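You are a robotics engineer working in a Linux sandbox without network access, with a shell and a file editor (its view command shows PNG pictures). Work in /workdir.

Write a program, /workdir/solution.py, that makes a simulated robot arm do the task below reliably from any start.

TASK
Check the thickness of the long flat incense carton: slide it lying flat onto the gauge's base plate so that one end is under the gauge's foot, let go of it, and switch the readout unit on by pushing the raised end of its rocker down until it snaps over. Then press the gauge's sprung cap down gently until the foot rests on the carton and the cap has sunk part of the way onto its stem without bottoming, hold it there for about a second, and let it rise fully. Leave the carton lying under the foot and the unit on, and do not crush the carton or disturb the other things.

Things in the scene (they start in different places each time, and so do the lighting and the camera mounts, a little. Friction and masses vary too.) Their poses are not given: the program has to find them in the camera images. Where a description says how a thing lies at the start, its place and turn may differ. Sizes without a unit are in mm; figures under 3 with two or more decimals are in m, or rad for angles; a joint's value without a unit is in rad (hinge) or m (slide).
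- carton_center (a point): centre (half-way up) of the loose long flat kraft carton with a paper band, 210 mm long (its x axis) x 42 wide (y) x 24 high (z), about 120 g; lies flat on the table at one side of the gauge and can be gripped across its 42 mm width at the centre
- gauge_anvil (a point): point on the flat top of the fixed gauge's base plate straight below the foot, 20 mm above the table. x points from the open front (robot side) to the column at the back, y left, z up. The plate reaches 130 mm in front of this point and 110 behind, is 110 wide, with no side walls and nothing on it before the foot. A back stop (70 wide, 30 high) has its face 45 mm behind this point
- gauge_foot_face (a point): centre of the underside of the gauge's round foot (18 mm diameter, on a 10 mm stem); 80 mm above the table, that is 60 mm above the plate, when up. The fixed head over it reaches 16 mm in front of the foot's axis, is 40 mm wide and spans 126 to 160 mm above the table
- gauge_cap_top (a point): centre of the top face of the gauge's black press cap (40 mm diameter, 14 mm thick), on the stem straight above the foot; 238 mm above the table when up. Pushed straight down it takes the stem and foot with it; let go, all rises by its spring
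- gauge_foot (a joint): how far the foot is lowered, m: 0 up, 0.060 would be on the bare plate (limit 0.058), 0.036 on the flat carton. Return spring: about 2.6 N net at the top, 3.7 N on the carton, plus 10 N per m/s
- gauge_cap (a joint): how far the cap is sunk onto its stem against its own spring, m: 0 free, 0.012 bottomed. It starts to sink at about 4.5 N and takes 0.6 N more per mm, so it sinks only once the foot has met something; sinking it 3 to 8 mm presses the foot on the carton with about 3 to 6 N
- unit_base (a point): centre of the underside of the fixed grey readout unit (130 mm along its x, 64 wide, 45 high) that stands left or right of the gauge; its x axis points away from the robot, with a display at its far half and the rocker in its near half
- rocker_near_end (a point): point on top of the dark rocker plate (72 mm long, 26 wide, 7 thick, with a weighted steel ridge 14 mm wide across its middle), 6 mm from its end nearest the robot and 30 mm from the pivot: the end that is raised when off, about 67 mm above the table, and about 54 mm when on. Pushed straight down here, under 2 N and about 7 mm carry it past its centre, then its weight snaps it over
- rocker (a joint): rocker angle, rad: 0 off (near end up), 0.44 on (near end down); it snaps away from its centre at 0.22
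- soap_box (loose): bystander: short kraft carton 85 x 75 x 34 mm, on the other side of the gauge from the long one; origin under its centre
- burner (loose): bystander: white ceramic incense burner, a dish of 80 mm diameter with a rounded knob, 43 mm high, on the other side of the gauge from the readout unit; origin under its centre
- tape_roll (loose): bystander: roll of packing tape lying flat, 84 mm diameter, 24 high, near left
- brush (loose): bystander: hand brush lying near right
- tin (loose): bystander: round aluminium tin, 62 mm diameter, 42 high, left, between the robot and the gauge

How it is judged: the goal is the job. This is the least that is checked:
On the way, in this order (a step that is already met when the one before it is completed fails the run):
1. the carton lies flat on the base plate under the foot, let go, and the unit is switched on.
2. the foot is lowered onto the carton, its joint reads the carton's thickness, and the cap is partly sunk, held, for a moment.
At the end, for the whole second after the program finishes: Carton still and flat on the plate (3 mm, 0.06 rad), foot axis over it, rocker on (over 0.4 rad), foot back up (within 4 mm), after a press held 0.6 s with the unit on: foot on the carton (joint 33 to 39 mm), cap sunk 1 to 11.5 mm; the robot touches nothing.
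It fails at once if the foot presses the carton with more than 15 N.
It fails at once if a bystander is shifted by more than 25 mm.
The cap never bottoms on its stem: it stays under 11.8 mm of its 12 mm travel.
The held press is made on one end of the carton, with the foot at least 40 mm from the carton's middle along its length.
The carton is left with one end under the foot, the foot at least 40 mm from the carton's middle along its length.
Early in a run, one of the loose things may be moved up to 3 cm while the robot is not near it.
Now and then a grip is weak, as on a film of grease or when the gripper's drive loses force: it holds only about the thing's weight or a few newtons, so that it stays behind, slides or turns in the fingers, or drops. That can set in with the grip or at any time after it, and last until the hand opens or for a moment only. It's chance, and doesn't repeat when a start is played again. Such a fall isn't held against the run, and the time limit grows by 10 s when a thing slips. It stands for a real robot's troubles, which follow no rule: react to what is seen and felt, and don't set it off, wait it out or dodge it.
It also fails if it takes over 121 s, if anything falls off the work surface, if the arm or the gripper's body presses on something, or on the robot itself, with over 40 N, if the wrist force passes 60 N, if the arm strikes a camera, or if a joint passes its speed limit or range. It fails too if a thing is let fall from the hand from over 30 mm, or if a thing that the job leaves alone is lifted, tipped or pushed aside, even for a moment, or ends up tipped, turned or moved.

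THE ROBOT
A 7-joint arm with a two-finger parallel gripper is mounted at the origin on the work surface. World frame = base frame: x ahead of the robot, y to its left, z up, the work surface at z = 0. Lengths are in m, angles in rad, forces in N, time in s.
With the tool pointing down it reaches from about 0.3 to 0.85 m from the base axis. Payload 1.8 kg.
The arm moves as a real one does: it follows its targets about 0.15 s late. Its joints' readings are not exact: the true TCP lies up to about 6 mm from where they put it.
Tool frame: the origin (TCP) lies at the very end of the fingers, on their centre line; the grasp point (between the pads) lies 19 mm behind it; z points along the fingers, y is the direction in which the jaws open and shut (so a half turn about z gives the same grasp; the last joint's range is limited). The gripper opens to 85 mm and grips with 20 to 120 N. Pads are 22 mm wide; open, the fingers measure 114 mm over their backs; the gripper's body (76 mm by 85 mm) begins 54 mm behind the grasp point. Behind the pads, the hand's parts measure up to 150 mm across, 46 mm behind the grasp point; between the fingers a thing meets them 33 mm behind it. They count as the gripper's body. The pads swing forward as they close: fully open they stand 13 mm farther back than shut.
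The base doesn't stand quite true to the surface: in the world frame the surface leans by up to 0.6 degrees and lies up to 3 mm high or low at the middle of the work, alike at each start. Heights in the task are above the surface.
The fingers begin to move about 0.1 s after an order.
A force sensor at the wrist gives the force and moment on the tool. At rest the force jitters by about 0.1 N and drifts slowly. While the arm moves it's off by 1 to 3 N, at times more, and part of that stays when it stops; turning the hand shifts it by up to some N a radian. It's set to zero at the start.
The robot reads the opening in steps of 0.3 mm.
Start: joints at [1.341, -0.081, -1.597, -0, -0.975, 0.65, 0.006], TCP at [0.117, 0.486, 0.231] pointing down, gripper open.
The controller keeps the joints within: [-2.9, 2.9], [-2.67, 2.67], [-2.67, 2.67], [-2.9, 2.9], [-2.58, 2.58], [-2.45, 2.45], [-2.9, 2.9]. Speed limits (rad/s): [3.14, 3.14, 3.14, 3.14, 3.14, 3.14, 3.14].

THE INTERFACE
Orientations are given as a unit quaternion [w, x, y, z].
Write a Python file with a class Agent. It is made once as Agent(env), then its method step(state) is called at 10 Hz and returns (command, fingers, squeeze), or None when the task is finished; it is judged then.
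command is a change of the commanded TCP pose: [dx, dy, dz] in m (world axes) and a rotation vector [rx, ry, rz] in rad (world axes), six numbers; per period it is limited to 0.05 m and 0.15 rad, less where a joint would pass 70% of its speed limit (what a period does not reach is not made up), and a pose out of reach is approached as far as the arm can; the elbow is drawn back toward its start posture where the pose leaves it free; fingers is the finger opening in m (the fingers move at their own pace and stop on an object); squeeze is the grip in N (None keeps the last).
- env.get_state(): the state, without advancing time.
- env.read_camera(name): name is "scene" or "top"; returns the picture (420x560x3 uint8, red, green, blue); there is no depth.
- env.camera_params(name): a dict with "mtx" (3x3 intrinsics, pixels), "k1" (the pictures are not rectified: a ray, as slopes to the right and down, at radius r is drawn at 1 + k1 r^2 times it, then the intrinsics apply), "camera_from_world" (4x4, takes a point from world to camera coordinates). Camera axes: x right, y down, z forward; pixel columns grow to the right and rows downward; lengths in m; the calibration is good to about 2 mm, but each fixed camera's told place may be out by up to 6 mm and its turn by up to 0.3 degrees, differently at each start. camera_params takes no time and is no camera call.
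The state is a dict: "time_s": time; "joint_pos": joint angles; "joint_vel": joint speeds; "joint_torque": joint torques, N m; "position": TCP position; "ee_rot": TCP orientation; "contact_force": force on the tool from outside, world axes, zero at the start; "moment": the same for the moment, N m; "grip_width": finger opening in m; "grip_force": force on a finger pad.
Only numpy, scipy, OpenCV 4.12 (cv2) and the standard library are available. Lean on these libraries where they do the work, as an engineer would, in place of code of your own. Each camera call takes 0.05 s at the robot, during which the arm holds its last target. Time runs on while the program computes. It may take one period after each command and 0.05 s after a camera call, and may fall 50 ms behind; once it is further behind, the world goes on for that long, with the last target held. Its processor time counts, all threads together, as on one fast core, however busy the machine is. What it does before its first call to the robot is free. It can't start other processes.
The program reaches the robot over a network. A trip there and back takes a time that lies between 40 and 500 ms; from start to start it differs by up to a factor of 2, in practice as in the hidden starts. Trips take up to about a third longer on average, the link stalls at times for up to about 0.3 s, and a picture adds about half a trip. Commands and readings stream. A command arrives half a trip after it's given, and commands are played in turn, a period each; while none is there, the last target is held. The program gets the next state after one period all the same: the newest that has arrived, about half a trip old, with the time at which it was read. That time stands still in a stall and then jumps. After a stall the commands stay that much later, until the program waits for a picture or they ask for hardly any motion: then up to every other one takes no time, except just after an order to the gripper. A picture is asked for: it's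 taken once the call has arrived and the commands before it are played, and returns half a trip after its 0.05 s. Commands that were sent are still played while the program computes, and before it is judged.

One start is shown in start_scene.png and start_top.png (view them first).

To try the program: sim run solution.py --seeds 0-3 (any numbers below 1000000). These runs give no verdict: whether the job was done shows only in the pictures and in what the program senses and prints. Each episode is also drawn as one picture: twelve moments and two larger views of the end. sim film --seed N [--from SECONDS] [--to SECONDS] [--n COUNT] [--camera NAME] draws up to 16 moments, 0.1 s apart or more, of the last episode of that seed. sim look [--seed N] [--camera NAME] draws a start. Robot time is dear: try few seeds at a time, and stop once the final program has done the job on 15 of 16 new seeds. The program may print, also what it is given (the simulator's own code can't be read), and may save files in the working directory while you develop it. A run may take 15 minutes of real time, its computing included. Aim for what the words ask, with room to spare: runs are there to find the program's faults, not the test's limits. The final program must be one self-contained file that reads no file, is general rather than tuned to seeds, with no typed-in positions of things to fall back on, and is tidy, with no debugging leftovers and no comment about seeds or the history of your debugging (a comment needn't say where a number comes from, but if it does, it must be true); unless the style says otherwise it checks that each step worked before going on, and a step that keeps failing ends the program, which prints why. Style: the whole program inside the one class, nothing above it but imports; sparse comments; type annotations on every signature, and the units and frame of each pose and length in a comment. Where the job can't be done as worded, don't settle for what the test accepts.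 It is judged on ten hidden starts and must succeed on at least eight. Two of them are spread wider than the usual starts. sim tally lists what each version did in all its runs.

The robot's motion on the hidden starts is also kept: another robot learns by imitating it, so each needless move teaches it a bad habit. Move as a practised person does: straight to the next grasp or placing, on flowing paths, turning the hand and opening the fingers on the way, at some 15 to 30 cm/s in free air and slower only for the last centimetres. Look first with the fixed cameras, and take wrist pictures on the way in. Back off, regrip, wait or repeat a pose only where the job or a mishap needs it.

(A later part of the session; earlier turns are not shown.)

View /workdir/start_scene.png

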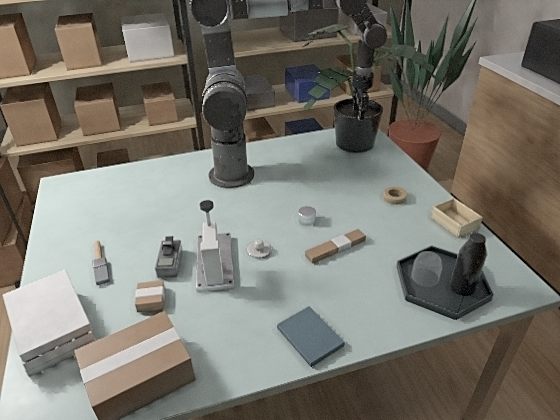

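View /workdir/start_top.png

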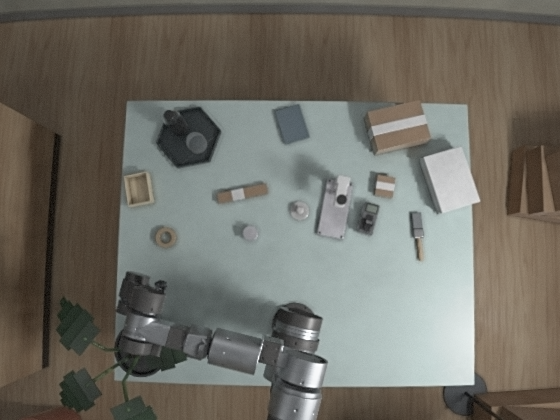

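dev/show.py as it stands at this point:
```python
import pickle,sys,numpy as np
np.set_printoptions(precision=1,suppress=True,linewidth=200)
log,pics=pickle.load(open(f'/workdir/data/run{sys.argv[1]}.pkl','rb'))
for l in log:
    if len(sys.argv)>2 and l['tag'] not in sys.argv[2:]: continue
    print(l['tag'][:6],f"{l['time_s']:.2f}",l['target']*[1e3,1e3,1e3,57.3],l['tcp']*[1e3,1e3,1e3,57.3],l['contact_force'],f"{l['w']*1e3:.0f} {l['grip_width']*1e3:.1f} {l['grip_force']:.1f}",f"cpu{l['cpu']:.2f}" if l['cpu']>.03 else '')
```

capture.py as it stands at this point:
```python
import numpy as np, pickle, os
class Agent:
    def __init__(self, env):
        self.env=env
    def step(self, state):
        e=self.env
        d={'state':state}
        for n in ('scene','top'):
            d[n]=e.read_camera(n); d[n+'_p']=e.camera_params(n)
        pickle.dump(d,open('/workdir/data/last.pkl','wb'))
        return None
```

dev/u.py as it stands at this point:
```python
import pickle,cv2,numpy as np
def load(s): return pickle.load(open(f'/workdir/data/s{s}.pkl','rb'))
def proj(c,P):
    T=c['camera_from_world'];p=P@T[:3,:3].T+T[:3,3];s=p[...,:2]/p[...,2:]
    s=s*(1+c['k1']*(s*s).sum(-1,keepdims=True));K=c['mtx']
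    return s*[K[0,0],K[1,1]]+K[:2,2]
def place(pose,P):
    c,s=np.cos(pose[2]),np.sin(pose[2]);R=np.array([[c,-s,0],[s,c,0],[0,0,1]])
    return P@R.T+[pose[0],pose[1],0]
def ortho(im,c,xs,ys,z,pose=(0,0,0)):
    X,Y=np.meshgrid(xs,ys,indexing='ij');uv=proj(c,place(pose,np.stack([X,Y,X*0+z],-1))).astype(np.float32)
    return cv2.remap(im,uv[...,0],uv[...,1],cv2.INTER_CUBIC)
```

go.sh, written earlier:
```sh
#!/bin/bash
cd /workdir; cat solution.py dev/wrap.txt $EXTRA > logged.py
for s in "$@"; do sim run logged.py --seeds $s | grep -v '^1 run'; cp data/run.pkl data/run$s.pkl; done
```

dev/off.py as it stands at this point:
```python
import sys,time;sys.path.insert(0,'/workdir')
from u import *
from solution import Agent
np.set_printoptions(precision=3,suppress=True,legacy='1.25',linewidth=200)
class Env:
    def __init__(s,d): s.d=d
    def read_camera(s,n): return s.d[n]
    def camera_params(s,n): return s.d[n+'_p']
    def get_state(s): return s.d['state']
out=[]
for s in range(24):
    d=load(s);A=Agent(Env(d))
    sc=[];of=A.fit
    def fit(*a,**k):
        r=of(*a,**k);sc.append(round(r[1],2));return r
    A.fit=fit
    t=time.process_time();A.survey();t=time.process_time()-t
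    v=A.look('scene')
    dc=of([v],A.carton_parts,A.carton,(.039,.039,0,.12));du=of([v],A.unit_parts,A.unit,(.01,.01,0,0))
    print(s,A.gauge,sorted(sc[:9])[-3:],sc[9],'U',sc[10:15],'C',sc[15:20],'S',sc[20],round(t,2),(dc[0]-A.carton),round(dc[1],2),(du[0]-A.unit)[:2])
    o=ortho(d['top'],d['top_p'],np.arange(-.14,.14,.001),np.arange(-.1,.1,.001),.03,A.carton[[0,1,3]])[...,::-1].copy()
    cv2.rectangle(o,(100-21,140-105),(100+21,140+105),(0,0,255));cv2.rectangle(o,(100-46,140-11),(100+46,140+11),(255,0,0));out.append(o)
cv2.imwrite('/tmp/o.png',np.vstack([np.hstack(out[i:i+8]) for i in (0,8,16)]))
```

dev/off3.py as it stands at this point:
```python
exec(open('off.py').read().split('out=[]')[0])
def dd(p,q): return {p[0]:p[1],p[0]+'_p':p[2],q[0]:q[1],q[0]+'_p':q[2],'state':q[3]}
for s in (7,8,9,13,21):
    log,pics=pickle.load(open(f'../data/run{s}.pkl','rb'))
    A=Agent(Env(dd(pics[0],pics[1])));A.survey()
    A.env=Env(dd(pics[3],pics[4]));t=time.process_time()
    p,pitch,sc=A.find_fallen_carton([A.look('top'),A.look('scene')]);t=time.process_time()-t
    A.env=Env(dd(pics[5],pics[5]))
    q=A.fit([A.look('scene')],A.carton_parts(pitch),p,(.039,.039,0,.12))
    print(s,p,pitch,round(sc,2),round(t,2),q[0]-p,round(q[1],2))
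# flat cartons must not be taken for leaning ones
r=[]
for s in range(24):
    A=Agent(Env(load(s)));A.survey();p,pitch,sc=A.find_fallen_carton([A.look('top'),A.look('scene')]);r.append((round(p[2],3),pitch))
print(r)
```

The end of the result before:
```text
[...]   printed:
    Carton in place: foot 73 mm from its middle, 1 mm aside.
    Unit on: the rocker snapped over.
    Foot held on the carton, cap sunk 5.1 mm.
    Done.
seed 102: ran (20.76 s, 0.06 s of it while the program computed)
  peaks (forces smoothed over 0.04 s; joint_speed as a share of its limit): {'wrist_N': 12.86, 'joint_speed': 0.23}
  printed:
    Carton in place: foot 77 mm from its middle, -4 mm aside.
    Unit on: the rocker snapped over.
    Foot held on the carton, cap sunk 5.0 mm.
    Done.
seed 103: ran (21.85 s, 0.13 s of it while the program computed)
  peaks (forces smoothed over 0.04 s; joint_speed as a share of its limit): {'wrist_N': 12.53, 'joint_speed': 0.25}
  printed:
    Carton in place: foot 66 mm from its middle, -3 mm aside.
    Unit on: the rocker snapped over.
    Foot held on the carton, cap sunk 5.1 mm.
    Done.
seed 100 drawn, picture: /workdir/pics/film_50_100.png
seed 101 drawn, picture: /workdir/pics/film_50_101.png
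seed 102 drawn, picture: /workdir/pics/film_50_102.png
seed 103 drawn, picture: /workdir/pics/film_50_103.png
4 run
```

```bash
cd /workdir; sim film --seed 100 --from 3.6 --to 9.6 --n 16; cp pics/$(ls -t pics | head -1) /tmp/f100.png; dev/go.sh 100; python dev/show.py 100 pick carry slide_in | tail -62
```

View /tmp/f100.png

```text
picture: /workdir/pics/part_0_100.png
seed 100: ran (20.57 s, 0.09 s of it while the program computed)
  peaks (forces smoothed over 0.04 s; joint_speed as a share of its limit): {'wrist_N': 43.06, 'joint_speed': 0.27}
  printed:
    0.6 survey [ 0.6181  0.087   0.     -0.275 ] [ 0.5576 -0.0433  0.     -0.18  ] [0.4219 0.4514 0.     2.8389] [0.0045 0.0142 0.    ]
    0.6 grasp [ 0.4219  0.4514  0.     -0.3027] -0.0 -0.065 True
    3.2 fit hand 1 from [0. 0. 0. 0.] by [-0.0038 -0.0154  0.      0.    ] 0.8694
    3.2 fit kraft 1 from [ 0.4219  0.4514  0.     -0.3027] by [ 0.0011  0.      0.     -0.005 ] 0.3864
    3.2 grasp [ 0.423   0.4514  0.     -0.3077] -0.0 -0.07 True
    11.2 fit hand 1 from [-0.0038 -0.0154  0.      0.    ] by [-0.0083  0.0075  0.      0.    ] 0.8577
    11.2 fit kraft 1 from [ 0.5315  0.1114  0.02   -0.275 ] by [ 0.012  -0.0026  0.      0.    ] 0.2428
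    Carton in place: foot 78 mm from its middle, -1 mm aside.
    11.2 seated True [ 0.0777 -0.0007]
    Unit on: the rocker snapped over.
    Foot held on the carton, cap sunk 4.9 mm.
    Done.
    18.8 end grip 21.0234 slideF 42.1901 rocker low 0.0575 [(68.2, 0.02), (65.4, 0.11), (62.4, 0.04), (60.2, 0.0)] cap z 0.1968 pad 3.7036 n 7
    scores [('dark', 0.41), ('dark', 0.7), ('light', 0.48), ('kraft', 0.33)]
seed 100 drawn, picture: /workdir/pics/film_51_100.png
pick 2.83 [359.8 471.6  84.  -17.4] [358.6 470.8  85.4 -17.3] [-1.   2.1 -0. ] 62 62.0 0.0 cpu0.14
pick 3.31 [359.9 474.2  81.  -17.4] [359.  470.8  85.4 -17.3] [-2.4  1.6 -0.2] 62 62.0 0.0 
pick 3.40 [359.9 478.7  74.4 -17.5] [359.3 470.9  85.5 -17.3] [-2.4  1.3  0.1] 62 62.0 0.0 
pick 3.51 [360.  483.4  64.6 -17.6] [359.5 470.9  85.5 -17.3] [-2.4  1.5 -0.1] 62 62.0 0.0 
pick 3.60 [360.  486.6  51.9 -17.6] [359.8 471.4  85.2 -17.4] [-2.5  1.4  0.3] 62 62.0 0.0 
pick 3.70 [360.  487.8  38.5 -17.6] [360.6 472.5  83.4 -17.5] [-2.5  1.3  0.5] 62 62.0 0.0 
pick 3.80 [360.  488.   26.  -17.6] [362.1 475.1  79.  -17.7] [-1.9  1.4  0.4] 62 62.0 0.0 
pick 3.89 [360.  488.   16.1 -17.6] [361.9 479.2  71.9 -17.7] [-2.5  2.   0.4] 62 62.0 0.0 
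pick 4.01 [360.  488.    9.3 -17.6] [361.  484.   59.  -17.7] [-2.3  1.8  0.3] 62 62.0 0.0 
pick 4.10 [360.  488.    5.3 -17.6] [360.8 487.   48.  -17.7] [-2.   1.7 -0.5] 62 62.0 0.0 
pick 4.20 [360.  488.    3.6 -17.6] [362.5 490.9  37.8 -17.7] [-1.6  2.4  0.5] 62 62.0 0.0 
pick 4.30 [360.  488.    3.  -17.6] [361.4 490.   25.5 -17.7] [-2.3  1.8  0.4] 62 62.0 0.0 
pick 4.40 [360.  488.    3.  -17.6] [360.1 488.2  15.1 -17.6] [-2.2  1.2 -0.2] 0 62.0 0.0 
pick 4.51 [360.  488.    3.  -17.6] [360.2 488.3   8.9 -17.6] [-1.6  1.7 -0.4] 0 62.0 0.0 
pick 4.60 [360.  488.    3.  -17.6] [360.2 488.4   6.1 -17.6] [-2.2  1.4 -0.4] 0 62.0 0.0 
pick 4.70 [360.  488.    3.  -17.6] [360.2 488.4   4.6 -17.6] [-2.2  1.5 -0.2] 0 62.0 0.0 
carry 4.80 [360.  488.    4.3 -17.6] [360.2 488.4   4.1 -17.6] [-2.2  1.5  0.3] 0 52.6 0.0 cpu0.03
carry 4.91 [360.  488.   10.1 -17.6] [360.5 488.7   4.4 -17.6] [-2.   1.6 -0. ] 0 41.3 21.0 
carry 5.01 [360.  488.   23.4 -17.6] [360.5 488.8   4.1 -17.6] [-2.4  1.7 -0.3] 0 41.3 21.1 
carry 5.11 [360.1 487.5  44.3 -17.6] [360.5 488.8   4.1 -17.6] [-2.4  1.1  2.9] 0 41.3 21.4 
carry 5.21 [360.8 483.6  66.6 -17.6] [360.5 488.8   4.1 -17.6] [-2.3  1.3  3.2] 0 41.3 21.4 
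carry 5.31 [362.6 473.1  83.9 -17.5] [360.5 488.7   4.1 -17.6] [-1.8  2.2 -0.5] 0 41.3 21.1 
carry 5.41 [365.9 453.8  92.3 -17.4] [356.7 483.4   8.4 -17.7] [-3.1  0.7 -2.4] 0 41.3 21.0 
carry 5.50 [370.1 428.8  95.  -17.3] [356.3 482.8  22.9 -17.7] [-3.1  1.2 -2. ] 0 41.3 21.0 
carry 5.61 [374.8 401.2  95.  -17.1] [359.2 486.1  50.1 -17.5] [-2.1  1.7 -0.1] 0 41.3 21.0 
carry 5.71 [379.5 373.6  95.  -17. ] [360.  483.3  72.6 -17.3] [-2.3  2.3 -0.6] 0 41.3 21.0 
carry 5.79 [384.3 346.   95.  -16.8] [363.8 475.3  87.9 -17.2] [-1.9  2.5  0.3] 0 41.3 21.0 
carry 5.91 [389.  318.4  95.  -16.7] [368.  452.1  98.9 -17. ] [-1.5  2.3 -0.5] 0 41.3 21.0 
carry 6.00 [393.7 290.8  95.  -16.5] [371.6 428.  100.5 -16.9] [-2.1  1.7 -0.2] 0 41.3 21.0 
carry 6.10 [398.4 263.2  95.  -16.3] [376.4 400.8 101.1 -16.8] [-2.1  1.4 -0.4] 0 41.3 21.0 
carry 6.20 [403.1 235.6  95.  -16.2] [381.4 373.2 101.4 -16.6] [-1.9  1.8 -0.4] 0 41.3 21.0 
carry 6.30 [407.9 208.8  94.5 -16. ] [386.5 345.5 101.5 -16.5] [-2.5  1.8 -0.3] 0 41.3 21.0 
carry 6.41 [412.8 185.7  92.  -15.9] [392.  315.6 101.6 -16.3] [-2.   1.7 -0.7] 0 41.3 21.0 
carry 6.51 [418.2 169.1  85.8 -15.8] [397.1 287.9 101.7 -16.2] [-2.3  1.5 -0.4] 0 41.3 21.0 
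carry 6.61 [424.1 160.3  75.2 -15.8] [402.1 260.2 101.8 -16. ] [-2.2  1.1 -0.5] 0 41.3 21.0 
carry 6.70 [429.6 156.6  62.9 -15.8] [406.8 235.1 101.7 -15.9] [-1.7  1.6 -0.8] 0 41.3 21.0 
carry 6.81 [434.  155.4  52.  -15.8] [412.5 207.6 100.5 -15.8] [-2.9  0.9 -1.1] 0 41.3 21.0 
carry 6.91 [436.2 154.8  44.8 -15.8] [417.9 186.9  96.9 -15.7] [-2.5  1.6 -0.5] 0 41.3 21.0 
carry 7.01 [437.  154.5  40.3 -15.8] [421.2 171.6  90.4 -15.7] [-3.7  0.7 -0.3] 0 41.3 21.0 
carry 7.10 [437.1 154.5  37.2 -15.8] [429.1 165.   81.  -15.6] [-1.   1.3 -0.6] 0 41.3 21.0 
carry 7.20 [437.1 154.5  34.2 -15.8] [431.6 159.4  65.3 -15.6] [-2.4  1.1 -1.3] 0 41.3 21.0 
carry 7.30 [437.1 154.5  31.2 -15.8] [433.2 156.4  52.6 -15.7] [-2.3  0.8 -1.3] 0 41.3 21.0 
carry 7.41 [437.1 154.5  28.4 -15.8] [435.6 155.4  44.8 -15.7] [-2.   1.4  6.9] 0 41.6 22.0 
carry 7.51 [437.1 154.5  26.2 -15.8] [438.2 155.2  42.6 -15.7] [-2.   0.2  9.9] 0 41.6 22.3 
carry 7.61 [437.1 154.5  24.7 -15.8] [440.  155.2  41.1 -15.7] [-2.1 -2.6 22.6] 0 41.6 24.0 
carry 7.70 [437.1 154.5  24.1 -15.8] [441.7 155.   40.9 -15.6] [-3.9 -4.6 34.3] 0 41.6 25.2 
carry 7.81 [437.1 154.5  24.  -15.8] [445.2 155.1  40.3 -15.6] [-2.6 -6.5 42.2] 0 41.6 26.2 
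carry 7.90 [437.7 154.3  24.5 -15.8] [449.8 156.9  39.1 -15.7] [ 1.6 -3.3 27.1] 0 41.6 24.5 
carry 8.00 [439.6 153.8  24.8 -15.8] [439.9 154.7  28.  -15.7] [-4.9  0.4 -0.2] 0 41.3 21.9 
carry 8.10 [443.4 152.7  25.2 -15.8] [439.  154.6  26.  -15.7] [-2.5  1.5  1.5] 0 41.3 21.9 
carry 8.21 [448.4 151.3  25.5 -15.8] [438.9 154.4  25.4 -15.7] [-1.8  1.4  1.1] 0 41.3 21.9 
carry 8.30 [454.2 149.7  25.5 -15.8] [438.9 154.5  25.2 -15.7] [-1.5  1.3  1.2] 0 41.3 21.9 
carry 8.40 [460.  148.1  25.4 -15.8] [438.7 154.4  24.4 -15.7] [-1.3  1.6  1.8] 0 41.3 21.9 
carry 8.50 [465.7 146.4  25.2 -15.8] [437.7 153.   22.6 -15.6] [-2.4  2.2  1.2] 0 41.3 21.9 
carry 8.61 [471.4 144.8  25.1 -15.8] [441.  151.4  23.  -15.8] [-3.6  1.7  0.9] 0 41.3 21.9 
carry 8.69 [476.4 143.4  25.  -15.8] [446.7 150.5  23.8 -15.8] [-2.2  1.8 -0.3] 0 41.3 21.8 
carry 8.81 [480.  142.4  24.9 -15.8] [454.2 148.8  24.4 -15.8] [-2.1  1.2 -0.8] 0 41.3 21.7 
carry 8.91 [481.8 141.9  24.8 -15.8] [460.4 147.3  24.6 -15.8] [-2.2  1.5 -0.8] 0 41.3 21.7 
carry 9.00 [482.3 141.7  24.8 -15.8] [466.1 146.   24.8 -15.8] [-2.1  1.2 -0.7] 0 41.3 21.7 
slide_ 9.11 [482.3 141.7  24.8 -15.8] [472.2 144.4  24.9 -15.8] [-2.6  1.2 -0.6] 62 41.3 21.7 
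slide_ 9.20 [482.3 141.7  24.8 -15.8] [476.5 143.3  24.9 -15.8] [-2.2  1.2 -0.7] 62 41.3 21.7 
slide_ 9.30 [482.3 141.7  24.8 -15.8] [479.6 142.5  24.9 -15.8] [-2.1  1.1 -1.1] 62 41.3 21.7
```

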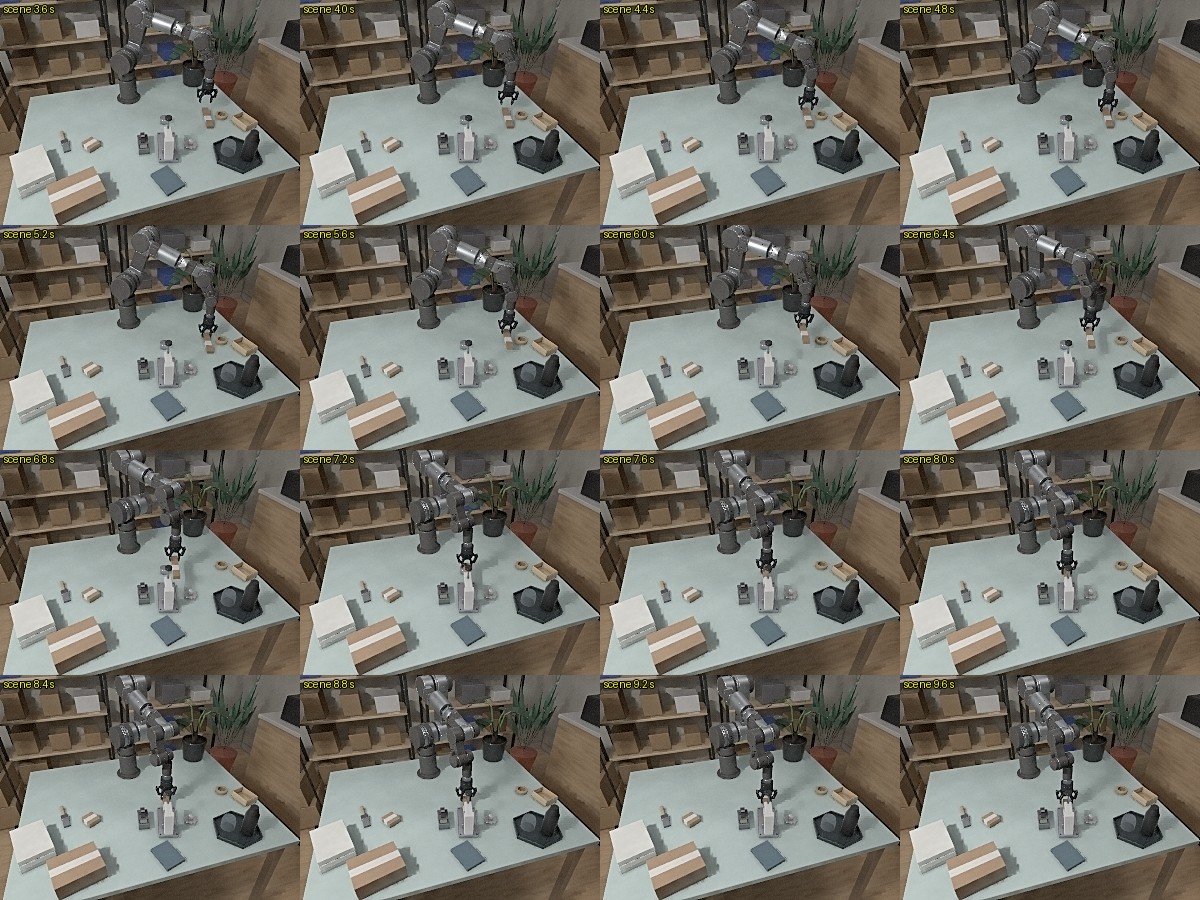

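```bash
cd /workdir/dev; cat > g.py <<'E'
exec(open('off.py').read().split('out=[]')[0])
def dd(p,q): return {p[0]:p[1],p[0]+'_p':p[2],q[0]:q[1],q[0]+'_p':q[2],'state':q[3]}
log,pics=pickle.load(open(f'../data/run100.pkl','rb'))
A=Agent(Env(dd(pics[0],pics[1])));A.survey();v=A.look('top')
k=5;im=cv2.resize(pics[0][1][...,::-1],None,fx=k,fy=k,interpolation=cv2.INTER_CUBIC)
for p in A.project(v,A.clutter+[0,0,.02]): cv2.circle(im,(int(p[0]*k+2),int(p[1]*k+2)),1,(0,0,255),-1)
def poly(pose,x,hx,hy,z,c): cv2.polylines(im,[(A.project(v,A.place(pose,np.array([[x-hx,-hy,z],[x+hx,-hy,z],[x+hx,hy,z],[x-hx,hy,z]])))*k+2).astype(np.int32)],True,c)
poly(A.gauge,-.122,.105,.021,.04,(255,0,0));poly(A.gauge,-.192,.011,.036,.04,(0,255,0));poly(A.carton,0,.011,.046,.02,(0,255,0))
a=im[750:1400,700:1600]
b=[cv2.resize(p[1][170:290,200:420,::-1],None,fx=4.09,fy=4.09,interpolation=cv2.INTER_CUBIC)[:,:900] for p in (pics[1],pics[-1])]
cv2.imwrite('/tmp/o.png',np.vstack([a]+b))
print(A.local(A.gauge,np.array([[.43,.2,0]])))
E
python g.py
```

View /tmp/o.png

```text
[[-0.212  0.058  0.   ]]
```

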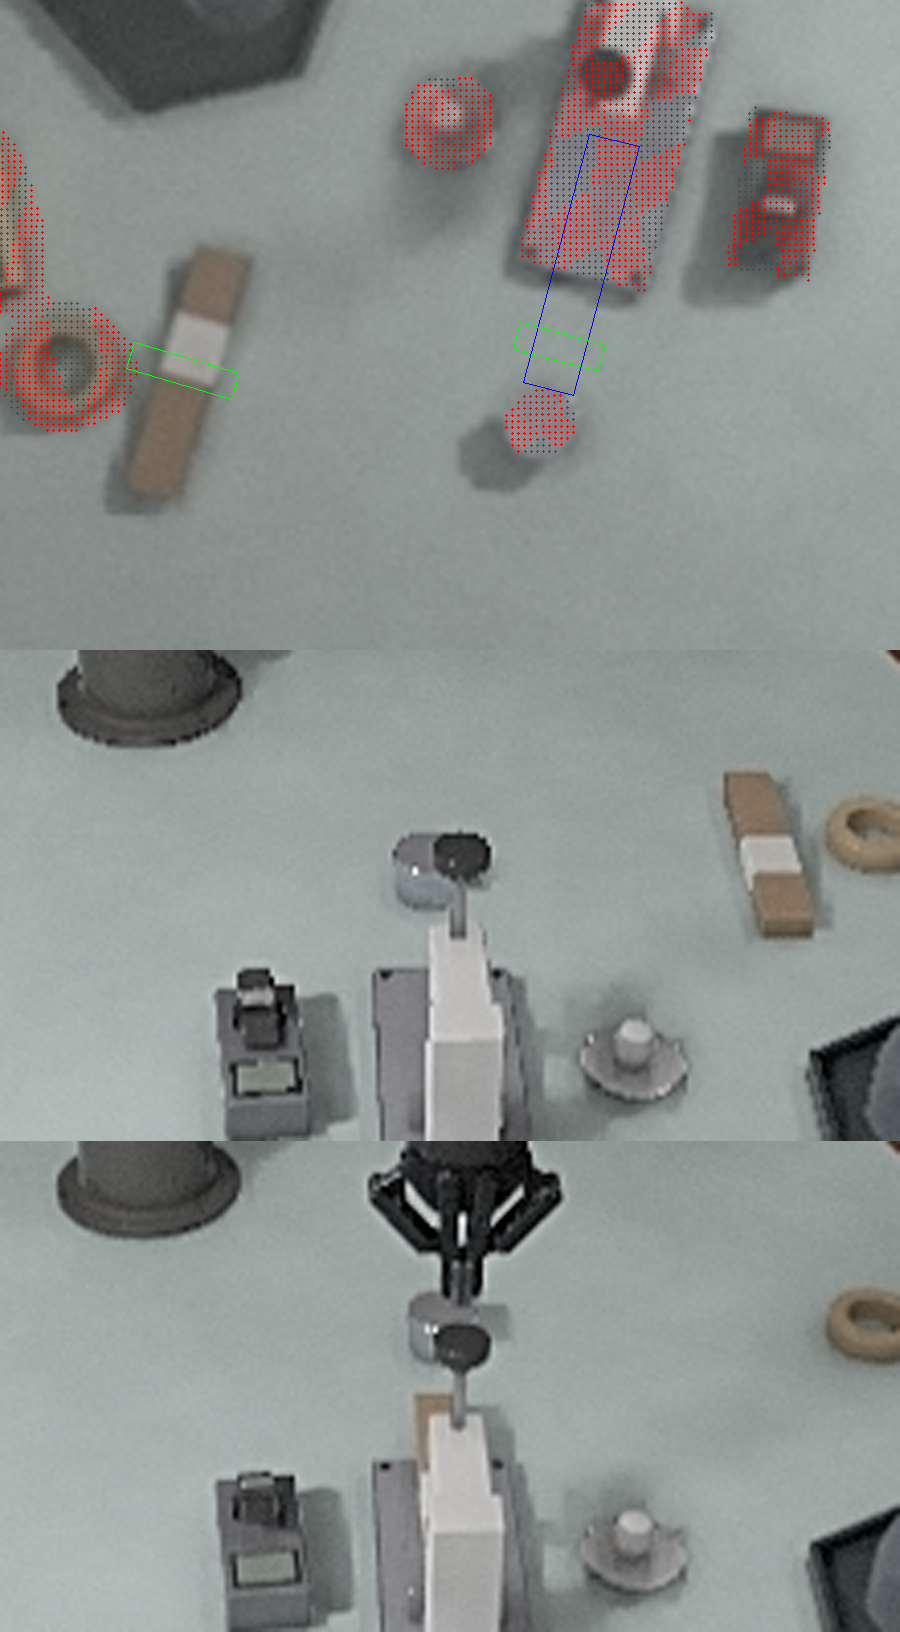

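```bash
cd /workdir; mkdir -p data/looks; time (for s in $(seq 200 399); do sim look --seed $s --camera top >/dev/null; mv pics/look_$s.png data/looks/top_$s.png; done)
cd dev; cat > h.py <<'E'
exec(open('off.py').read().split('out=[]')[0])
import glob
d0=load(0);res=[]
for s in range(200,400):
    d=dict(d0,top=cv2.imread(f'../data/looks/top_{s}.png')[...,::-1].copy())
    A=Agent(Env(d));top=A.look('top')
    g,gs=A.find_gauge(top,top);u,us=A.find_unit([top],g);c,cs=A.find_carton([top])
    A.gauge,A.unit,A.carton=g,u,c;A.map_clutter(top)
    L=A.local(g,A.clutter);m=(L[:,0]<-.145)&(abs(L[:,1])<.03)&(L[:,0]>-.35)
    free=-L[m,0].max() if m.any() else 1
    Lc=A.local(c,A.clutter);m=abs(Lc[:,0])<.015;side=abs(Lc[m,1]).min() if m.any() else 1
    res.append((s,*g[[0,1,3]],gs,*A.local(g,u[:3])[:2],u[3]-g[3],us,*c[[0,1,3]],cs,free,side))
R=np.array(res);np.save('layout.npy',R)
print('s gx gy gyaw gs ux uy duyaw us cx cy cyaw cs free side');print(R.min(0));print(R.max(0))
print(R[R[:,-2]<.27][:,[0,1,2,3,-2]]);print(R[R[:,-1]<.062][:,[0,-1]].T)
print('low',R[(R[:,4]<.35)|(R[:,8]<.25)|(R[:,12]<.24)])
E
python h.py
```

```text
mv: cannot stat 'pics/look_200.png': No such file or directory
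mv: cannot stat 'pics/look_201.png': No such file or directory
mv: cannot stat 'pics/look_202.png': No such file or directory
mv: cannot stat 'pics/look_203.png': No such file or directory
mv: cannot stat 'pics/look_204.png': No such file or directory
mv: cannot stat 'pics/look_205.png': No such file or directory
mv: cannot stat 'pics/look_206.png': No such file or directory
mv: cannot stat 'pics/look_207.png': No such file or directory
mv: cannot stat 'pics/look_208.png': No such file or directory
mv: cannot stat 'pics/look_209.png': No such file or directory
mv: cannot stat 'pics/look_210.png': No such file or directory
mv: cannot stat 'pics/look_211.png': No such file or directory
mv: cannot stat 'pics/look_212.png': No such file or directory
mv: cannot stat 'pics/look_213.png': No such file or directory
mv: cannot stat 'pics/look_214.png': No such file or directory
mv: cannot stat 'pics/look_215.png': No such file or directory
mv: cannot stat 'pics/look_216.png': No such file or directory
mv: cannot stat 'pics/look_217.png': No such file or directory
mv: cannot stat 'pics/look_218.png': No such file or directory
mv: cannot stat 'pics/look_219.png': No such file or directory
mv: cannot stat 'pics/look_220.png': No such file or directory
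mv: cannot stat 'pics/look_221.png': No such file or directory
mv: cannot stat 'pics/look_222.png': No such file or directory
mv: cannot stat 'pics/look_223.png': No such file or directory
mv: cannot stat 'pics/look_224.png': No such file or directory
mv: cannot stat 'pics/look_225.png': No such file or directory
mv: cannot stat 'pics/look_226.png': No such file or directory
mv: cannot stat 'pics/look_227.png': No such file or directory
mv: cannot stat 'pics/look_228.png': No such file or directory
mv: cannot stat 'pics/look_229.png': No such file or directory
mv: cannot stat 'pics/look_230.png': No such file or directory
mv: cannot stat 'pics/look_231.png': No such file or directory
mv: cannot stat 'pics/look_232.png': No such file or directory
mv: cannot stat 'pics/look_233.png': No such file or directory
mv: cannot stat 'pics/look_234.png': No such file or directory
mv: cannot stat 'pics/look_235.png': No such file or directory
mv: cannot stat 'pics/look_236.png': No such file or directory
mv: cannot stat 'pics/look_237.png': No such file or directory
mv: cannot stat 'pics/look_238.png': No such file or directory
mv: cannot stat 'pics/look_239.png': No such file or directory
mv: cannot stat 'pics/look_240.png': No such file or directory
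mv: cannot stat 'pics/look_241.png': No such file or directory
mv: cannot stat 'pics/look_242.png': No such file or directory
mv: cannot stat 'pics/look_243.png': No such file or directory
mv: cannot stat 'pics/look_244.png': No such file or directory
mv: cannot stat 'pics/look_245.png': No such file or directory
mv: cannot stat 'pics/look_246.png': No such file or directory
mv: cannot stat 'pics/look_247.png': No such file or directory
mv: cannot stat 'pics/look_248.png': No such file or directory
mv: cannot stat 'pics/look_249.png': No such file or directory
mv: cannot stat 'pics/look_250.png': No such file or directory
mv: cannot stat 'pics/look_251.png': No such file or directory
mv: cannot stat 'pics/look_252.png': No such file or directory
mv: cannot stat 'pics/look_253.png': No such file or directory
mv: cannot stat 'pics/look_254.png': No such file or directory
mv: cannot stat 'pics/look_255.png': No such file or directory
mv: cannot stat 'pics/look_256.png': No such file or directory
mv: cannot stat 'pics/look_257.png': No such file or directory
mv: cannot stat 'pics/look_258.png': No such file or directory
mv: cannot stat 'pics/look_259.png': No such file or directory
mv: cannot stat 'pics/look_260.png': No such file or directory
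mv: cannot stat 'pics/look_261.png': No such file or directory
mv: cannot stat 'pics/look_262.png': No such file or directory
mv: cannot stat 'pics/look_263.png': No such file or directory
mv: cannot stat 'pics/look_264.png': No such file or directory
mv: cannot stat 'pics/look_265.png': No such file or directory
mv: cannot stat 'pics/look_266.png': No such file or directory
mv: cannot stat 'pics/look_267.png': No such file or directory
mv: cannot stat 'pics/look_268.png': No such file or directory
mv: cannot stat 'pics/look_269.png': No such file or directory
mv: cannot stat 'pics/look_270.png': No such file or directory
mv: cannot stat 'pics/look_271.png': No such file or directory
mv: cannot stat 'pics/look_272.png': No such file or directory
mv: cannot stat 'pics/look_273.png': No such file or directory
mv: cannot stat 'pics/look_274.png': No such file or directory
mv: cannot stat 'pics/look_275.png': No such file or directory
mv: cannot stat 'pics/look_276.png': No such file or directory
mv: cannot stat 'pics/look_277.png': No such file or directory
mv: cannot stat 'pics/look_278.png': No such file or directory
mv: cannot stat 'pics/look_279.png': No such file or directory
mv: cannot stat 'pics/look_280.png': No such file or directory
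mv: cannot stat 'pics/look_281.png': No such file or directory
mv: cannot stat 'pics/look_282.png': No such file or directory
mv: cannot stat 'pics/look_283.png': No such file or directory
mv: cannot stat 'pics/look_284.png': No such file or directory
mv: cannot stat 'pics/look_285.png': No such file or directory
mv: cannot stat 'pics/look_286.png': No such file or directory
mv: cannot stat 'pics/look_287.png': No such file or directory
mv: cannot stat 'pics/look_288.png': No such file or directory
mv: cannot stat 'pics/look_289.png': No such file or directory
mv: cannot stat 'pics/look_290.png': No such file or directory
mv: cannot stat 'pics/look_291.png': No such file or directory
mv: cannot stat 'pics/look_292.png': No such file or directory
mv: cannot stat 'pics/look_293.png': No such file or directory
mv: cannot stat 'pics/look_294.png': No such file or directory
mv: cannot stat 'pics/look_295.png': No such file or directory
mv: cannot stat 'pics/look_296.png': No such file or directory
mv: cannot stat 'pics/look_297.png': No such file or directory
mv: cannot stat 'pics/look_298.png': No such file or directory
mv: cannot stat 'pics/look_299.png': No such file or directory
mv: cannot stat 'pics/look_300.png': No such file or directory
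mv: cannot stat 'pics/look_301.png': No such file or directory
mv: cannot stat 'pics/look_302.png': No such file or directory
mv: cannot stat 'pics/look_303.png': No such file or directory
mv: cannot stat 'pics/look_304.png': No such file or directory
mv: cannot stat 'pics/look_305.png': No such file or directory
mv: cannot stat 'pics/look_306.png': No such file or directory
mv: cannot stat 'pics/look_307.png': No such file or directory
mv: cannot stat 'pics/look_308.png': No such file or directory
mv: cannot stat 'pics/look_309.png': No such file or directory
mv: cannot stat 'pics/look_310.png': No such file or directory
mv: cannot stat 'pics/look_311.png': No such file or directory
mv: cannot stat 'pics/look_312.png': No such file or directory
mv: cannot stat 'pics/look_313.png': No such file or directory
mv: cannot stat 'pics/look_314.png': No such file or directory
mv: cannot stat 'pics/look_315.png': No such file or directory
mv: cannot stat 'pics/look_316.png': No such file or directory
mv: cannot stat 'pics/look_317.png': No such file or directory
mv: cannot stat 'pics/look_318.png': No such file or directory
mv: cannot stat 'pics/look_319.png': No such file or directory
mv: cannot stat 'pics/look_320.png': No such file or directory
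mv: cannot stat 'pics/look_321.png': No such file or directory
mv: cannot stat 'pics/look_322.png': No such file or directory
mv: cannot stat 'pics/look_323.png': No such file or directory
mv: cannot stat 'pics/look_324.png': No such file or directory
mv: cannot stat 'pics/look_325.png': No such file or directory
mv: cannot stat 'pics/look_326.png': No such file or directory
mv: cannot stat 'pics/look_327.png': No such file or directory
mv: cannot stat 'pics/look_328.png': No such file or directory
mv: cannot stat 'pics/look_329.png': No such file or directory
mv: cannot stat 'pics/look_330.png': No such file or directory
mv: cannot stat 'pics/look_331.png': No such file or directory
mv: cannot stat 'pics/look_332.png': No such file or directory
mv: cannot stat 'pics/look_333.png': No such file or directory
mv: cannot stat 'pics/look_334.png': No such file or directory
mv: cannot stat 'pics/look_335.png': No such file or directory
mv: cannot stat 'pics/look_336.png': No such file or directory
mv: cannot stat 'pics/look_337.png': No such file or directory
mv: cannot stat 'pics/look_338.png': No such file or directory
mv: cannot stat 'pics/look_339.png': No such file or directory
mv: cannot stat 'pics/look_340.png': No such file or directory
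mv: cannot stat 'pics/look_341.png': No such file or directory
mv: cannot stat 'pics/look_342.png': No such file or directory
mv: cannot stat 'pics/look_343.png': No such file or directory
mv: cannot stat 'pics/look_344.png': No such file or directory
mv: cannot stat 'pics/look_345.png': No such file or directory
mv: cannot stat 'pics/look_346.png': No such file or directory
mv: cannot stat 'pics/look_347.png': No such file or directory
mv: cannot stat 'pics/look_348.png': No such file or directory
mv: cannot stat 'pics/look_349.png': No such file or directory
mv: cannot stat 'pics/look_350.png': No such file or directory
mv: cannot stat 'pics/look_351.png': No such file or directory
mv: cannot stat 'pics/look_352.png': No such file or directory
mv: cannot stat 'pics/look_353.png': No such file or directory
mv: cannot stat 'pics/look_354.png': No such file or directory
mv: cannot stat 'pics/look_355.png': No such file or directory
mv: cannot stat 'pics/look_356.png': No such file or directory
mv: cannot stat 'pics/look_357.png': No such file or directory
mv: cannot stat 'pics/look_358.png': No such file or directory
mv: cannot stat 'pics/look_359.png': No such file or directory
mv: cannot stat 'pics/look_360.png': No such file or directory
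mv: cannot stat 'pics/look_361.png': No such file or directory
mv: cannot stat 'pics/look_362.png': No such file or directory
mv: cannot stat 'pics/look_363.png': No such file or directory
mv: cannot stat 'pics/look_364.png': No such file or directory
mv: cannot stat 'pics/look_365.png': No such file or directory
mv: cannot stat 'pics/look_366.png': No such file or directory
mv: cannot stat 'pics/look_367.png': No such file or directory
mv: cannot stat 'pics/look_368.png': No such file or directory
mv: cannot stat 'pics/look_369.png': No such file or directory
mv: cannot stat 'pics/look_370.png': No such file or directory
mv: cannot stat 'pics/look_371.png': No such file or directory
mv: cannot stat 'pics/look_372.png': No such file or directory
mv: cannot stat 'pics/look_373.png': No such file or directory
mv: cannot stat 'pics/look_374.png': No such file or directory
mv: cannot stat 'pics/look_375.png': No such file or directory
mv: cannot stat 'pics/look_376.png': No such file or directory
mv: cannot stat 'pics/look_377.png': No such file or directory
mv: cannot stat 'pics/look_378.png': No such file or directory
mv: cannot stat 'pics/look_379.png': No such file or directory
mv: cannot stat 'pics/look_380.png': No such file or directory
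mv: cannot stat 'pics/look_381.png': No such file or directory
mv: cannot stat 'pics/look_382.png': No such file or directory
mv: cannot stat 'pics/look_383.png': No such file or directory
mv: cannot stat 'pics/look_384.png': No such file or directory
mv: cannot stat 'pics/look_385.png': No such file or directory
mv: cannot stat 'pics/look_386.png': No such file or directory
mv: cannot stat 'pics/look_387.png': No such file or directory
mv: cannot stat 'pics/look_388.png': No such file or directory
mv: cannot stat 'pics/look_389.png': No such file or directory
mv: cannot stat 'pics/look_390.png': No such file or directory
mv: cannot stat 'pics/look_391.png': No such file or directory
mv: cannot stat 'pics/look_392.png': No such file or directory
mv: cannot stat 'pics/look_393.png': No such file or directory
mv: cannot stat 'pics/look_394.png': No such file or directory
mv: cannot stat 'pics/look_395.png': No such file or directory
mv: cannot stat 'pics/look_396.png': No such file or directory
mv: cannot stat 'pics/look_397.png': No such file or directory
mv: cannot stat 'pics/look_398.png': No such file or directory
mv: cannot stat 'pics/look_399.png': No such file or directory

real	16m0.077s
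user	0m13.699s
sys	0m5.115s
[ WARN:0@0.551] global loadsave.cpp:275 findDecoder imread_('../data/looks/top_200.png'): can't open/read file: check file path/integrity
Traceback (most recent call last):
  File "/workdir/dev/h.py", line 5, in <module>
    d=dict(d0,top=cv2.imread(f'../data/looks/top_{s}.png')[...,::-1].copy())
                  ~~~~~~~~~~~~~~~~~~~~~~~~~~~~~~~~~~~~~~~~^^^^^^^^^^
TypeError: 'NoneType' object is not subscriptable
```

```bash
cd /workdir; ls pics | grep -c look_; ls pics | grep look_ | sort -V | sed -n '1,5p;$p'; for n in $(seq 4 203); do mv pics/look_$n.png data/looks/top_$((n+196)).png; done 2>&1 | head -3; cd dev; python h.py
```

```text
203
look_1.png
look_2.png
look_3.png
look_4.png
look_5.png
look_203.png
s gx gy gyaw gs ux uy duyaw us cx cy cyaw cs free side
[200.      0.207  -0.148  -0.34    0.179  -0.095  -0.293  -0.25    0.145   0.348  -0.47   -0.1     0.277   0.145   0.002]
[399.      0.824   0.571   0.31    0.615   0.339   0.154   0.435   0.509   0.652   0.466   3.025   0.376   1.      1.   ]
[[242.      0.648   0.093  -0.245   0.215]
 [245.      0.611   0.106  -0.25    0.21 ]
 [260.      0.604   0.139  -0.23    0.215]
 [286.      0.543   0.104  -0.165   0.16 ]
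 [293.      0.551   0.115  -0.185   0.195]
 [300.      0.824   0.344  -0.34    0.145]
 [318.      0.659   0.073  -0.22    0.219]
 [338.      0.606   0.135   0.025   0.226]
 [345.      0.598   0.085  -0.2     0.192]
 [367.      0.581   0.134   0.02    0.17 ]
 [371.      0.597   0.152  -0.27    0.207]
 [388.      0.55    0.11   -0.185   0.167]
 [397.      0.57    0.095  -0.135   0.18 ]]
[[202.    216.    222.    224.    255.    257.    270.    303.    319.    363.    365.    382.   ]
 [  0.049   0.04    0.055   0.05    0.057   0.054   0.056   0.002   0.036   0.06    0.038   0.045]]
low [[204.      0.522  -0.037  -0.165   0.452   0.261   0.14    0.42    0.182   0.359   0.375   1.787   0.339   1.      0.341]
 [207.      0.557   0.116   0.045   0.443  -0.03    0.154  -0.25    0.241   0.445  -0.24    1.762   0.343   1.      1.   ]
 [227.      0.593   0.042  -0.075   0.33   -0.047   0.139   0.13    0.316   0.556  -0.43   -0.075   0.305   1.      0.13 ]
 [228.      0.591  -0.001  -0.14    0.347  -0.028  -0.144   0.125   0.348   0.473  -0.347   1.108   0.319   1.      0.298]
 [263.      0.675  -0.148   0.075   0.607   0.062  -0.144   0.185   0.245   0.453  -0.212   2.251   0.348   1.      0.107]
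 [295.      0.621  -0.097   0.225   0.461   0.234   0.086   0.055   0.232   0.446  -0.44    1.928   0.343   1.      0.272]
 [300.      0.824   0.344  -0.34    0.179  -0.095  -0.021   0.025   0.145   0.46   -0.423   0.02    0.295   0.145   0.112]
 [369.      0.561  -0.083  -0.165   0.452   0.261  -0.164   0.435   0.229   0.623   0.258   2.11    0.301   1.      0.208]
 [373.      0.207   0.571   0.19    0.186   0.339   0.011   0.03    0.25    0.462   0.381   2.145   0.304   1.      0.359]]
```

```bash
cd /workdir/dev; cat > i.py <<'E'
exec(open('off.py').read().split('out=[]')[0])
d0=load(0);R=np.load('layout.npy');out=[]
for s in (286,388,367,397,345,293,371,245):
    r=R[s-200];im=cv2.imread(f'../data/looks/top_{s}.png')
    o=ortho(im,d0['top_p'],np.arange(.03,-.29,-.001),np.arange(.11,-.11,-.001),.04,r[1:4]).copy()
    cv2.rectangle(o,(110-21,0),(110+21,30+180),(0,0,255));cv2.putText(o,str(s),(2,15),0,.5,(0,0,255));out.append(o)
a=np.hstack(out);out=[]
for s in (204,295,369,300,373,303,319,365,216,382,207,263):
    o=cv2.resize(cv2.imread(f'../data/looks/top_{s}.png')[110:300,135:455],(440,261));cv2.putText(o,str(s),(2,15),0,.5,(0,0,255));out.append(o)
cv2.imwrite('/tmp/o.png',np.vstack([a]+[np.hstack(out[i:i+4]) for i in (0,4,8)]))
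E
python i.py
```

View /tmp/o.png

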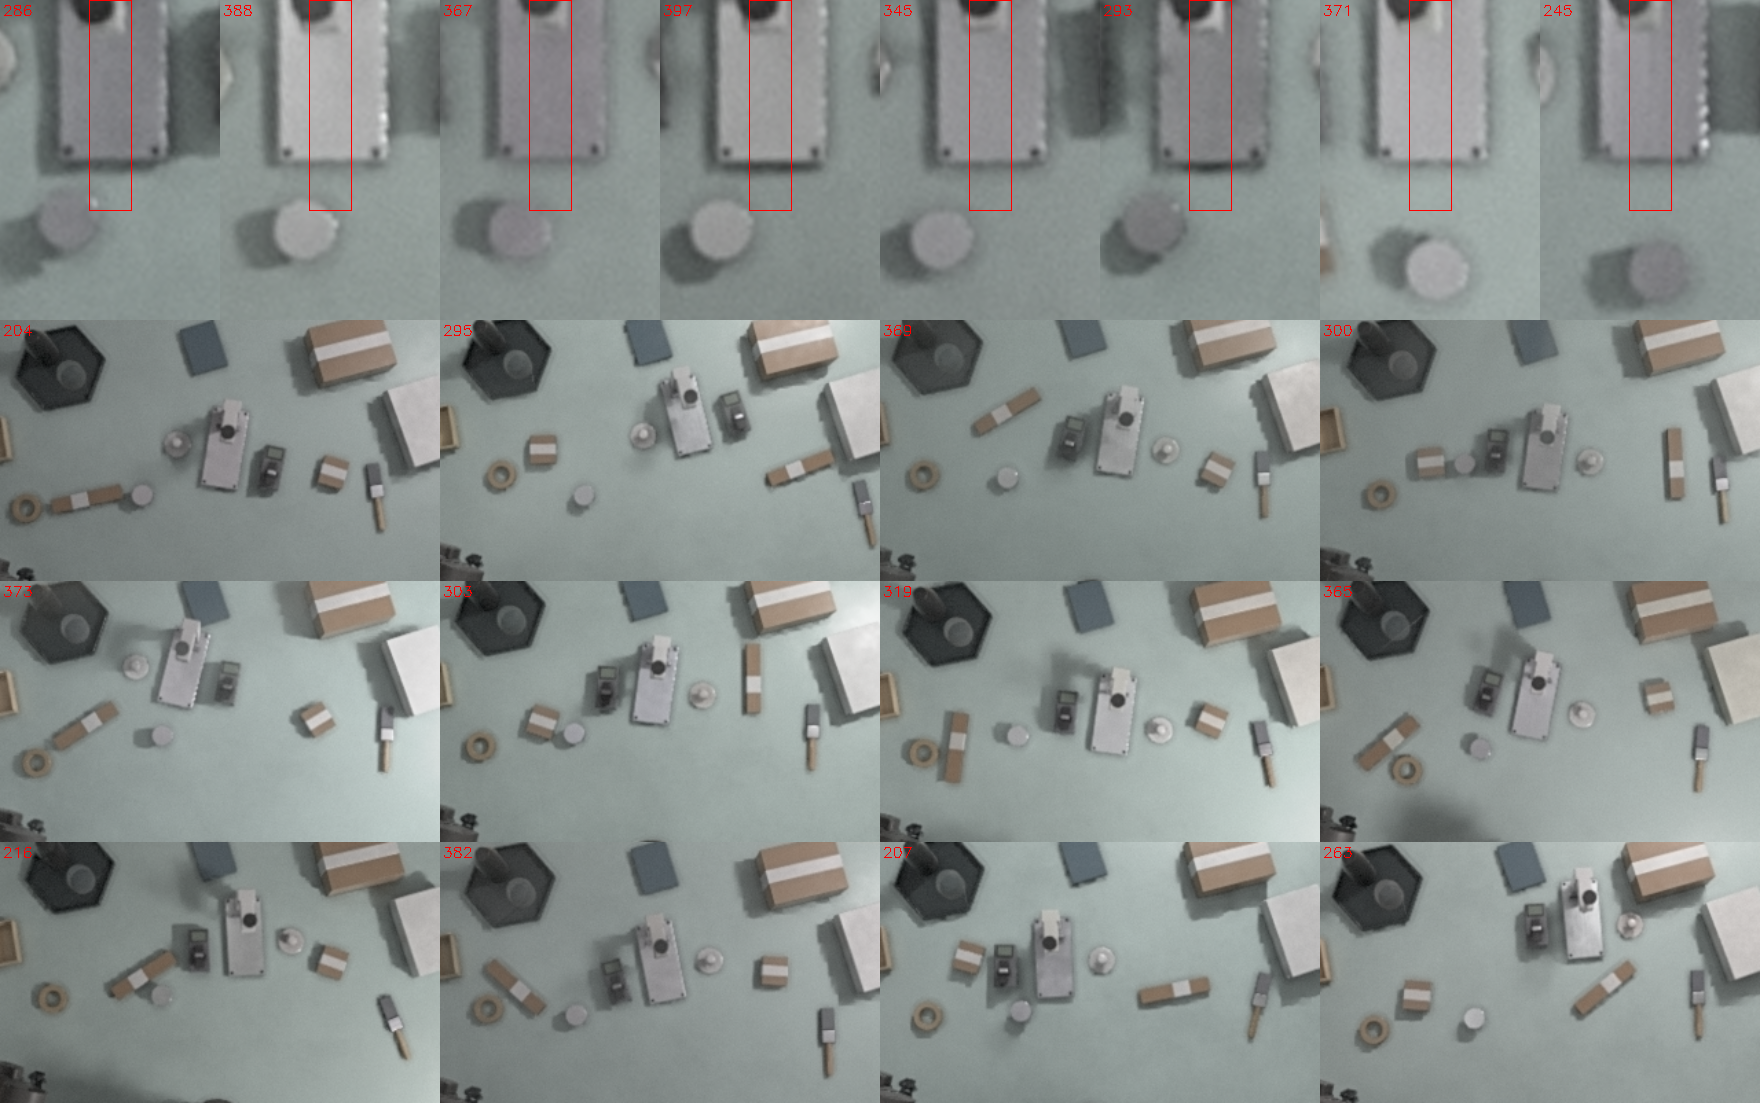

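```bash
cd /workdir; for s in 204 295 369 300 373 303 207 263 286 388 319 365 216; do sim run capture.py --seeds $s >/dev/null; mv data/last.pkl data/s$s.pkl; done
cd dev; cat > j.py <<'E'
exec(open('off.py').read().split('out=[]')[0])
for s in [int(a) for a in sys.argv[1:]]:
    d=load(s);A=Agent(Env(d));sc=[];of=A.fit
    def fit(v,p,pose,*a,**k):
        r=of(v,p,pose,*a,**k);sc.append((p is A.unit_parts,len(p),pose,r));return r
    A.fit=fit;A.TRIES=1
    try:A.survey()
    except RuntimeError as e: print('FAIL')
    print(s,A.gauge,A.local(A.gauge,A.unit[:3])[:2],round(A.unit[3]-A.gauge[3],2),A.scene_shift)
    print('   G',[round(x[3][1],2) for x in sc if x[1]>3],'U',[(round(x[3][1],2),((x[3][0]-x[2])[:2]*1e3).round()) for x in sc if x[0]],'C',[round(x[3][1],2) for x in sc if x[1]==1])
E
python j.py 204 295 369 300 373 303 207 263 | sed 's/array//g'
cat > k.py <<'E'
from u import *
out=[]
for s in (1,3,14,5,21,18,2,7):
    log,p=pickle.load(open(f'../data/run{s}.pkl','rb'))
    a,b=[cv2.GaussianBlur(x[1],(0,0),1).astype(int)[150:340,40:460] for x in (p[1],p[-1])]
    out.append(np.clip(128+(b-a)*2,0,255).astype(np.uint8)[...,::-1])
cv2.imwrite('/tmp/o.png',np.vstack([np.hstack(out[:4]),np.hstack(out[4:])]))
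E
python k.py
```

View /tmp/o.png

```text
204 [ 0.543 -0.049  0.    -0.165] [-0.071 -0.116] 0.06 [-0.002  0.004  0.   ]
   G [0.35, 0.46, 0.23, 0.1, 0.12, 0.1, 0.15, 0.16, 0.12, 0.48, 0.72] U [(0.14, ([3., 9.])), (0.06, ([ 9., -3.])), (0.12, ([-9.,  9.])), (0.07, ([9., 0.])), (0.15, ([ 1., -0.]))] C [0.34, 0.18, 0.17, 0.1, 0.35]
295 [ 0.615 -0.091  0.     0.245] [-0.047 -0.136] -0.12 [-0.016 -0.005  0.   ]
   G [0.11, 0.13, 0.14, 0.31, 0.34, 0.49, 0.16, 0.18, 0.2, 0.52, 0.64] U [(0.09, ([ 6., -9.])), (0.11, ([ 0., -3.])), (0.17, ([ 9., -9.])), (0.11, ([9., 0.])), (0.29, ([ 9., -0.]))] C [0.32, 0.07, 0.12, 0.09, 0.33]
369 [ 0.543 -0.095  0.    -0.165] [-0.095 -0.282] -0.22 [-0.01   0.004  0.   ]
   G [0.37, 0.5, 0.26, 0.08, 0.11, 0.11, 0.17, 0.17, 0.15, 0.51, 0.74] U [(0.09, ([0., 9.])), (0.11, ([9., 3.])), (0.12, ([0., 0.])), (0.22, ([-9., -6.])), (0.24, ([-3., -2.]))] C [0.33, 0.1, 0.07, 0.07, 0.34]
FAIL
300 [0. 0. 0. 0.] [0. 0.] 0.0 [0. 0. 0.]
   G [0.1, 0.12, 0.12, 0.11, 0.1, 0.11, 0.14, 0.15, 0.13, 0.17, 0.15] U [(0.08, ([ 3., -6.])), (0.05, ([ 6., -3.])), (0.11, ([-6., -9.])), (0.03, ([9., 9.])), (0.13, ([ 1., -4.]))] C [0.15, 0.06, 0.1, 0.05, 0.16]
373 [ 0.634  0.092  0.    -0.255] [-0.03  -0.142] 0.06 [ 0.    -0.004  0.   ]
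   G [0.12, 0.12, 0.13, 0.49, 0.31, 0.25, 0.12, 0.16, 0.14, 0.51, 0.62] U [(0.39, ([ 3., -9.])), (0.07, ([-9.,  9.])), (0.1, ([3., 9.])), (0.06, ([ 3., -6.])), (0.43, ([1., 2.]))] C [0.31, 0.23, 0.11, 0.09, 0.32]
303 [ 0.572 -0.018  0.    -0.145] [ 0.08  -0.285] 0.09 [-0.002 -0.001  0.   ]
   G [0.34, 0.51, 0.31, 0.12, 0.13, 0.14, 0.12, 0.11, 0.13, 0.55, 0.67] U [(0.14, ([ 9., -6.])), (0.12, ([ 0., -3.])), (0.16, ([-6., -9.])), (0.12, ([ 9., -9.])), (0.19, ([ 2., -2.]))] C [0.32, 0.11, 0.08, 0.08, 0.33]
207 [0.532 0.109 0.    0.05 ] [-0.029  0.156] -0.32 [0.003 0.003 0.   ]
   G [0.22, 0.46, 0.23, 0.13, 0.13, 0.15, 0.17, 0.18, 0.15, 0.48, 0.7] U [(0.22, ([ 6., -9.])), (0.1, ([9., 9.])), (0.1, ([9., 0.])), (0.1, ([ 9., -3.])), (0.25, ([-1.,  2.]))] C [0.34, 0.11, 0.09, 0.11, 0.36]
FAIL
263 [0. 0. 0. 0.] [0. 0.] 0.0 [0. 0. 0.]
   G [0.27, 0.56, 0.34, 0.12, 0.15, 0.15, 0.13, 0.16, 0.14, 0.62, 0.62] U [(0.13, ([ 6., -3.])), (0.1, ([-6., -3.])), (0.11, ([-3., -3.])), (0.11, ([9., 0.])), (0.14, ([-1., -3.]))] C [0.31, 0.1, 0.1, 0.11, 0.31]
```

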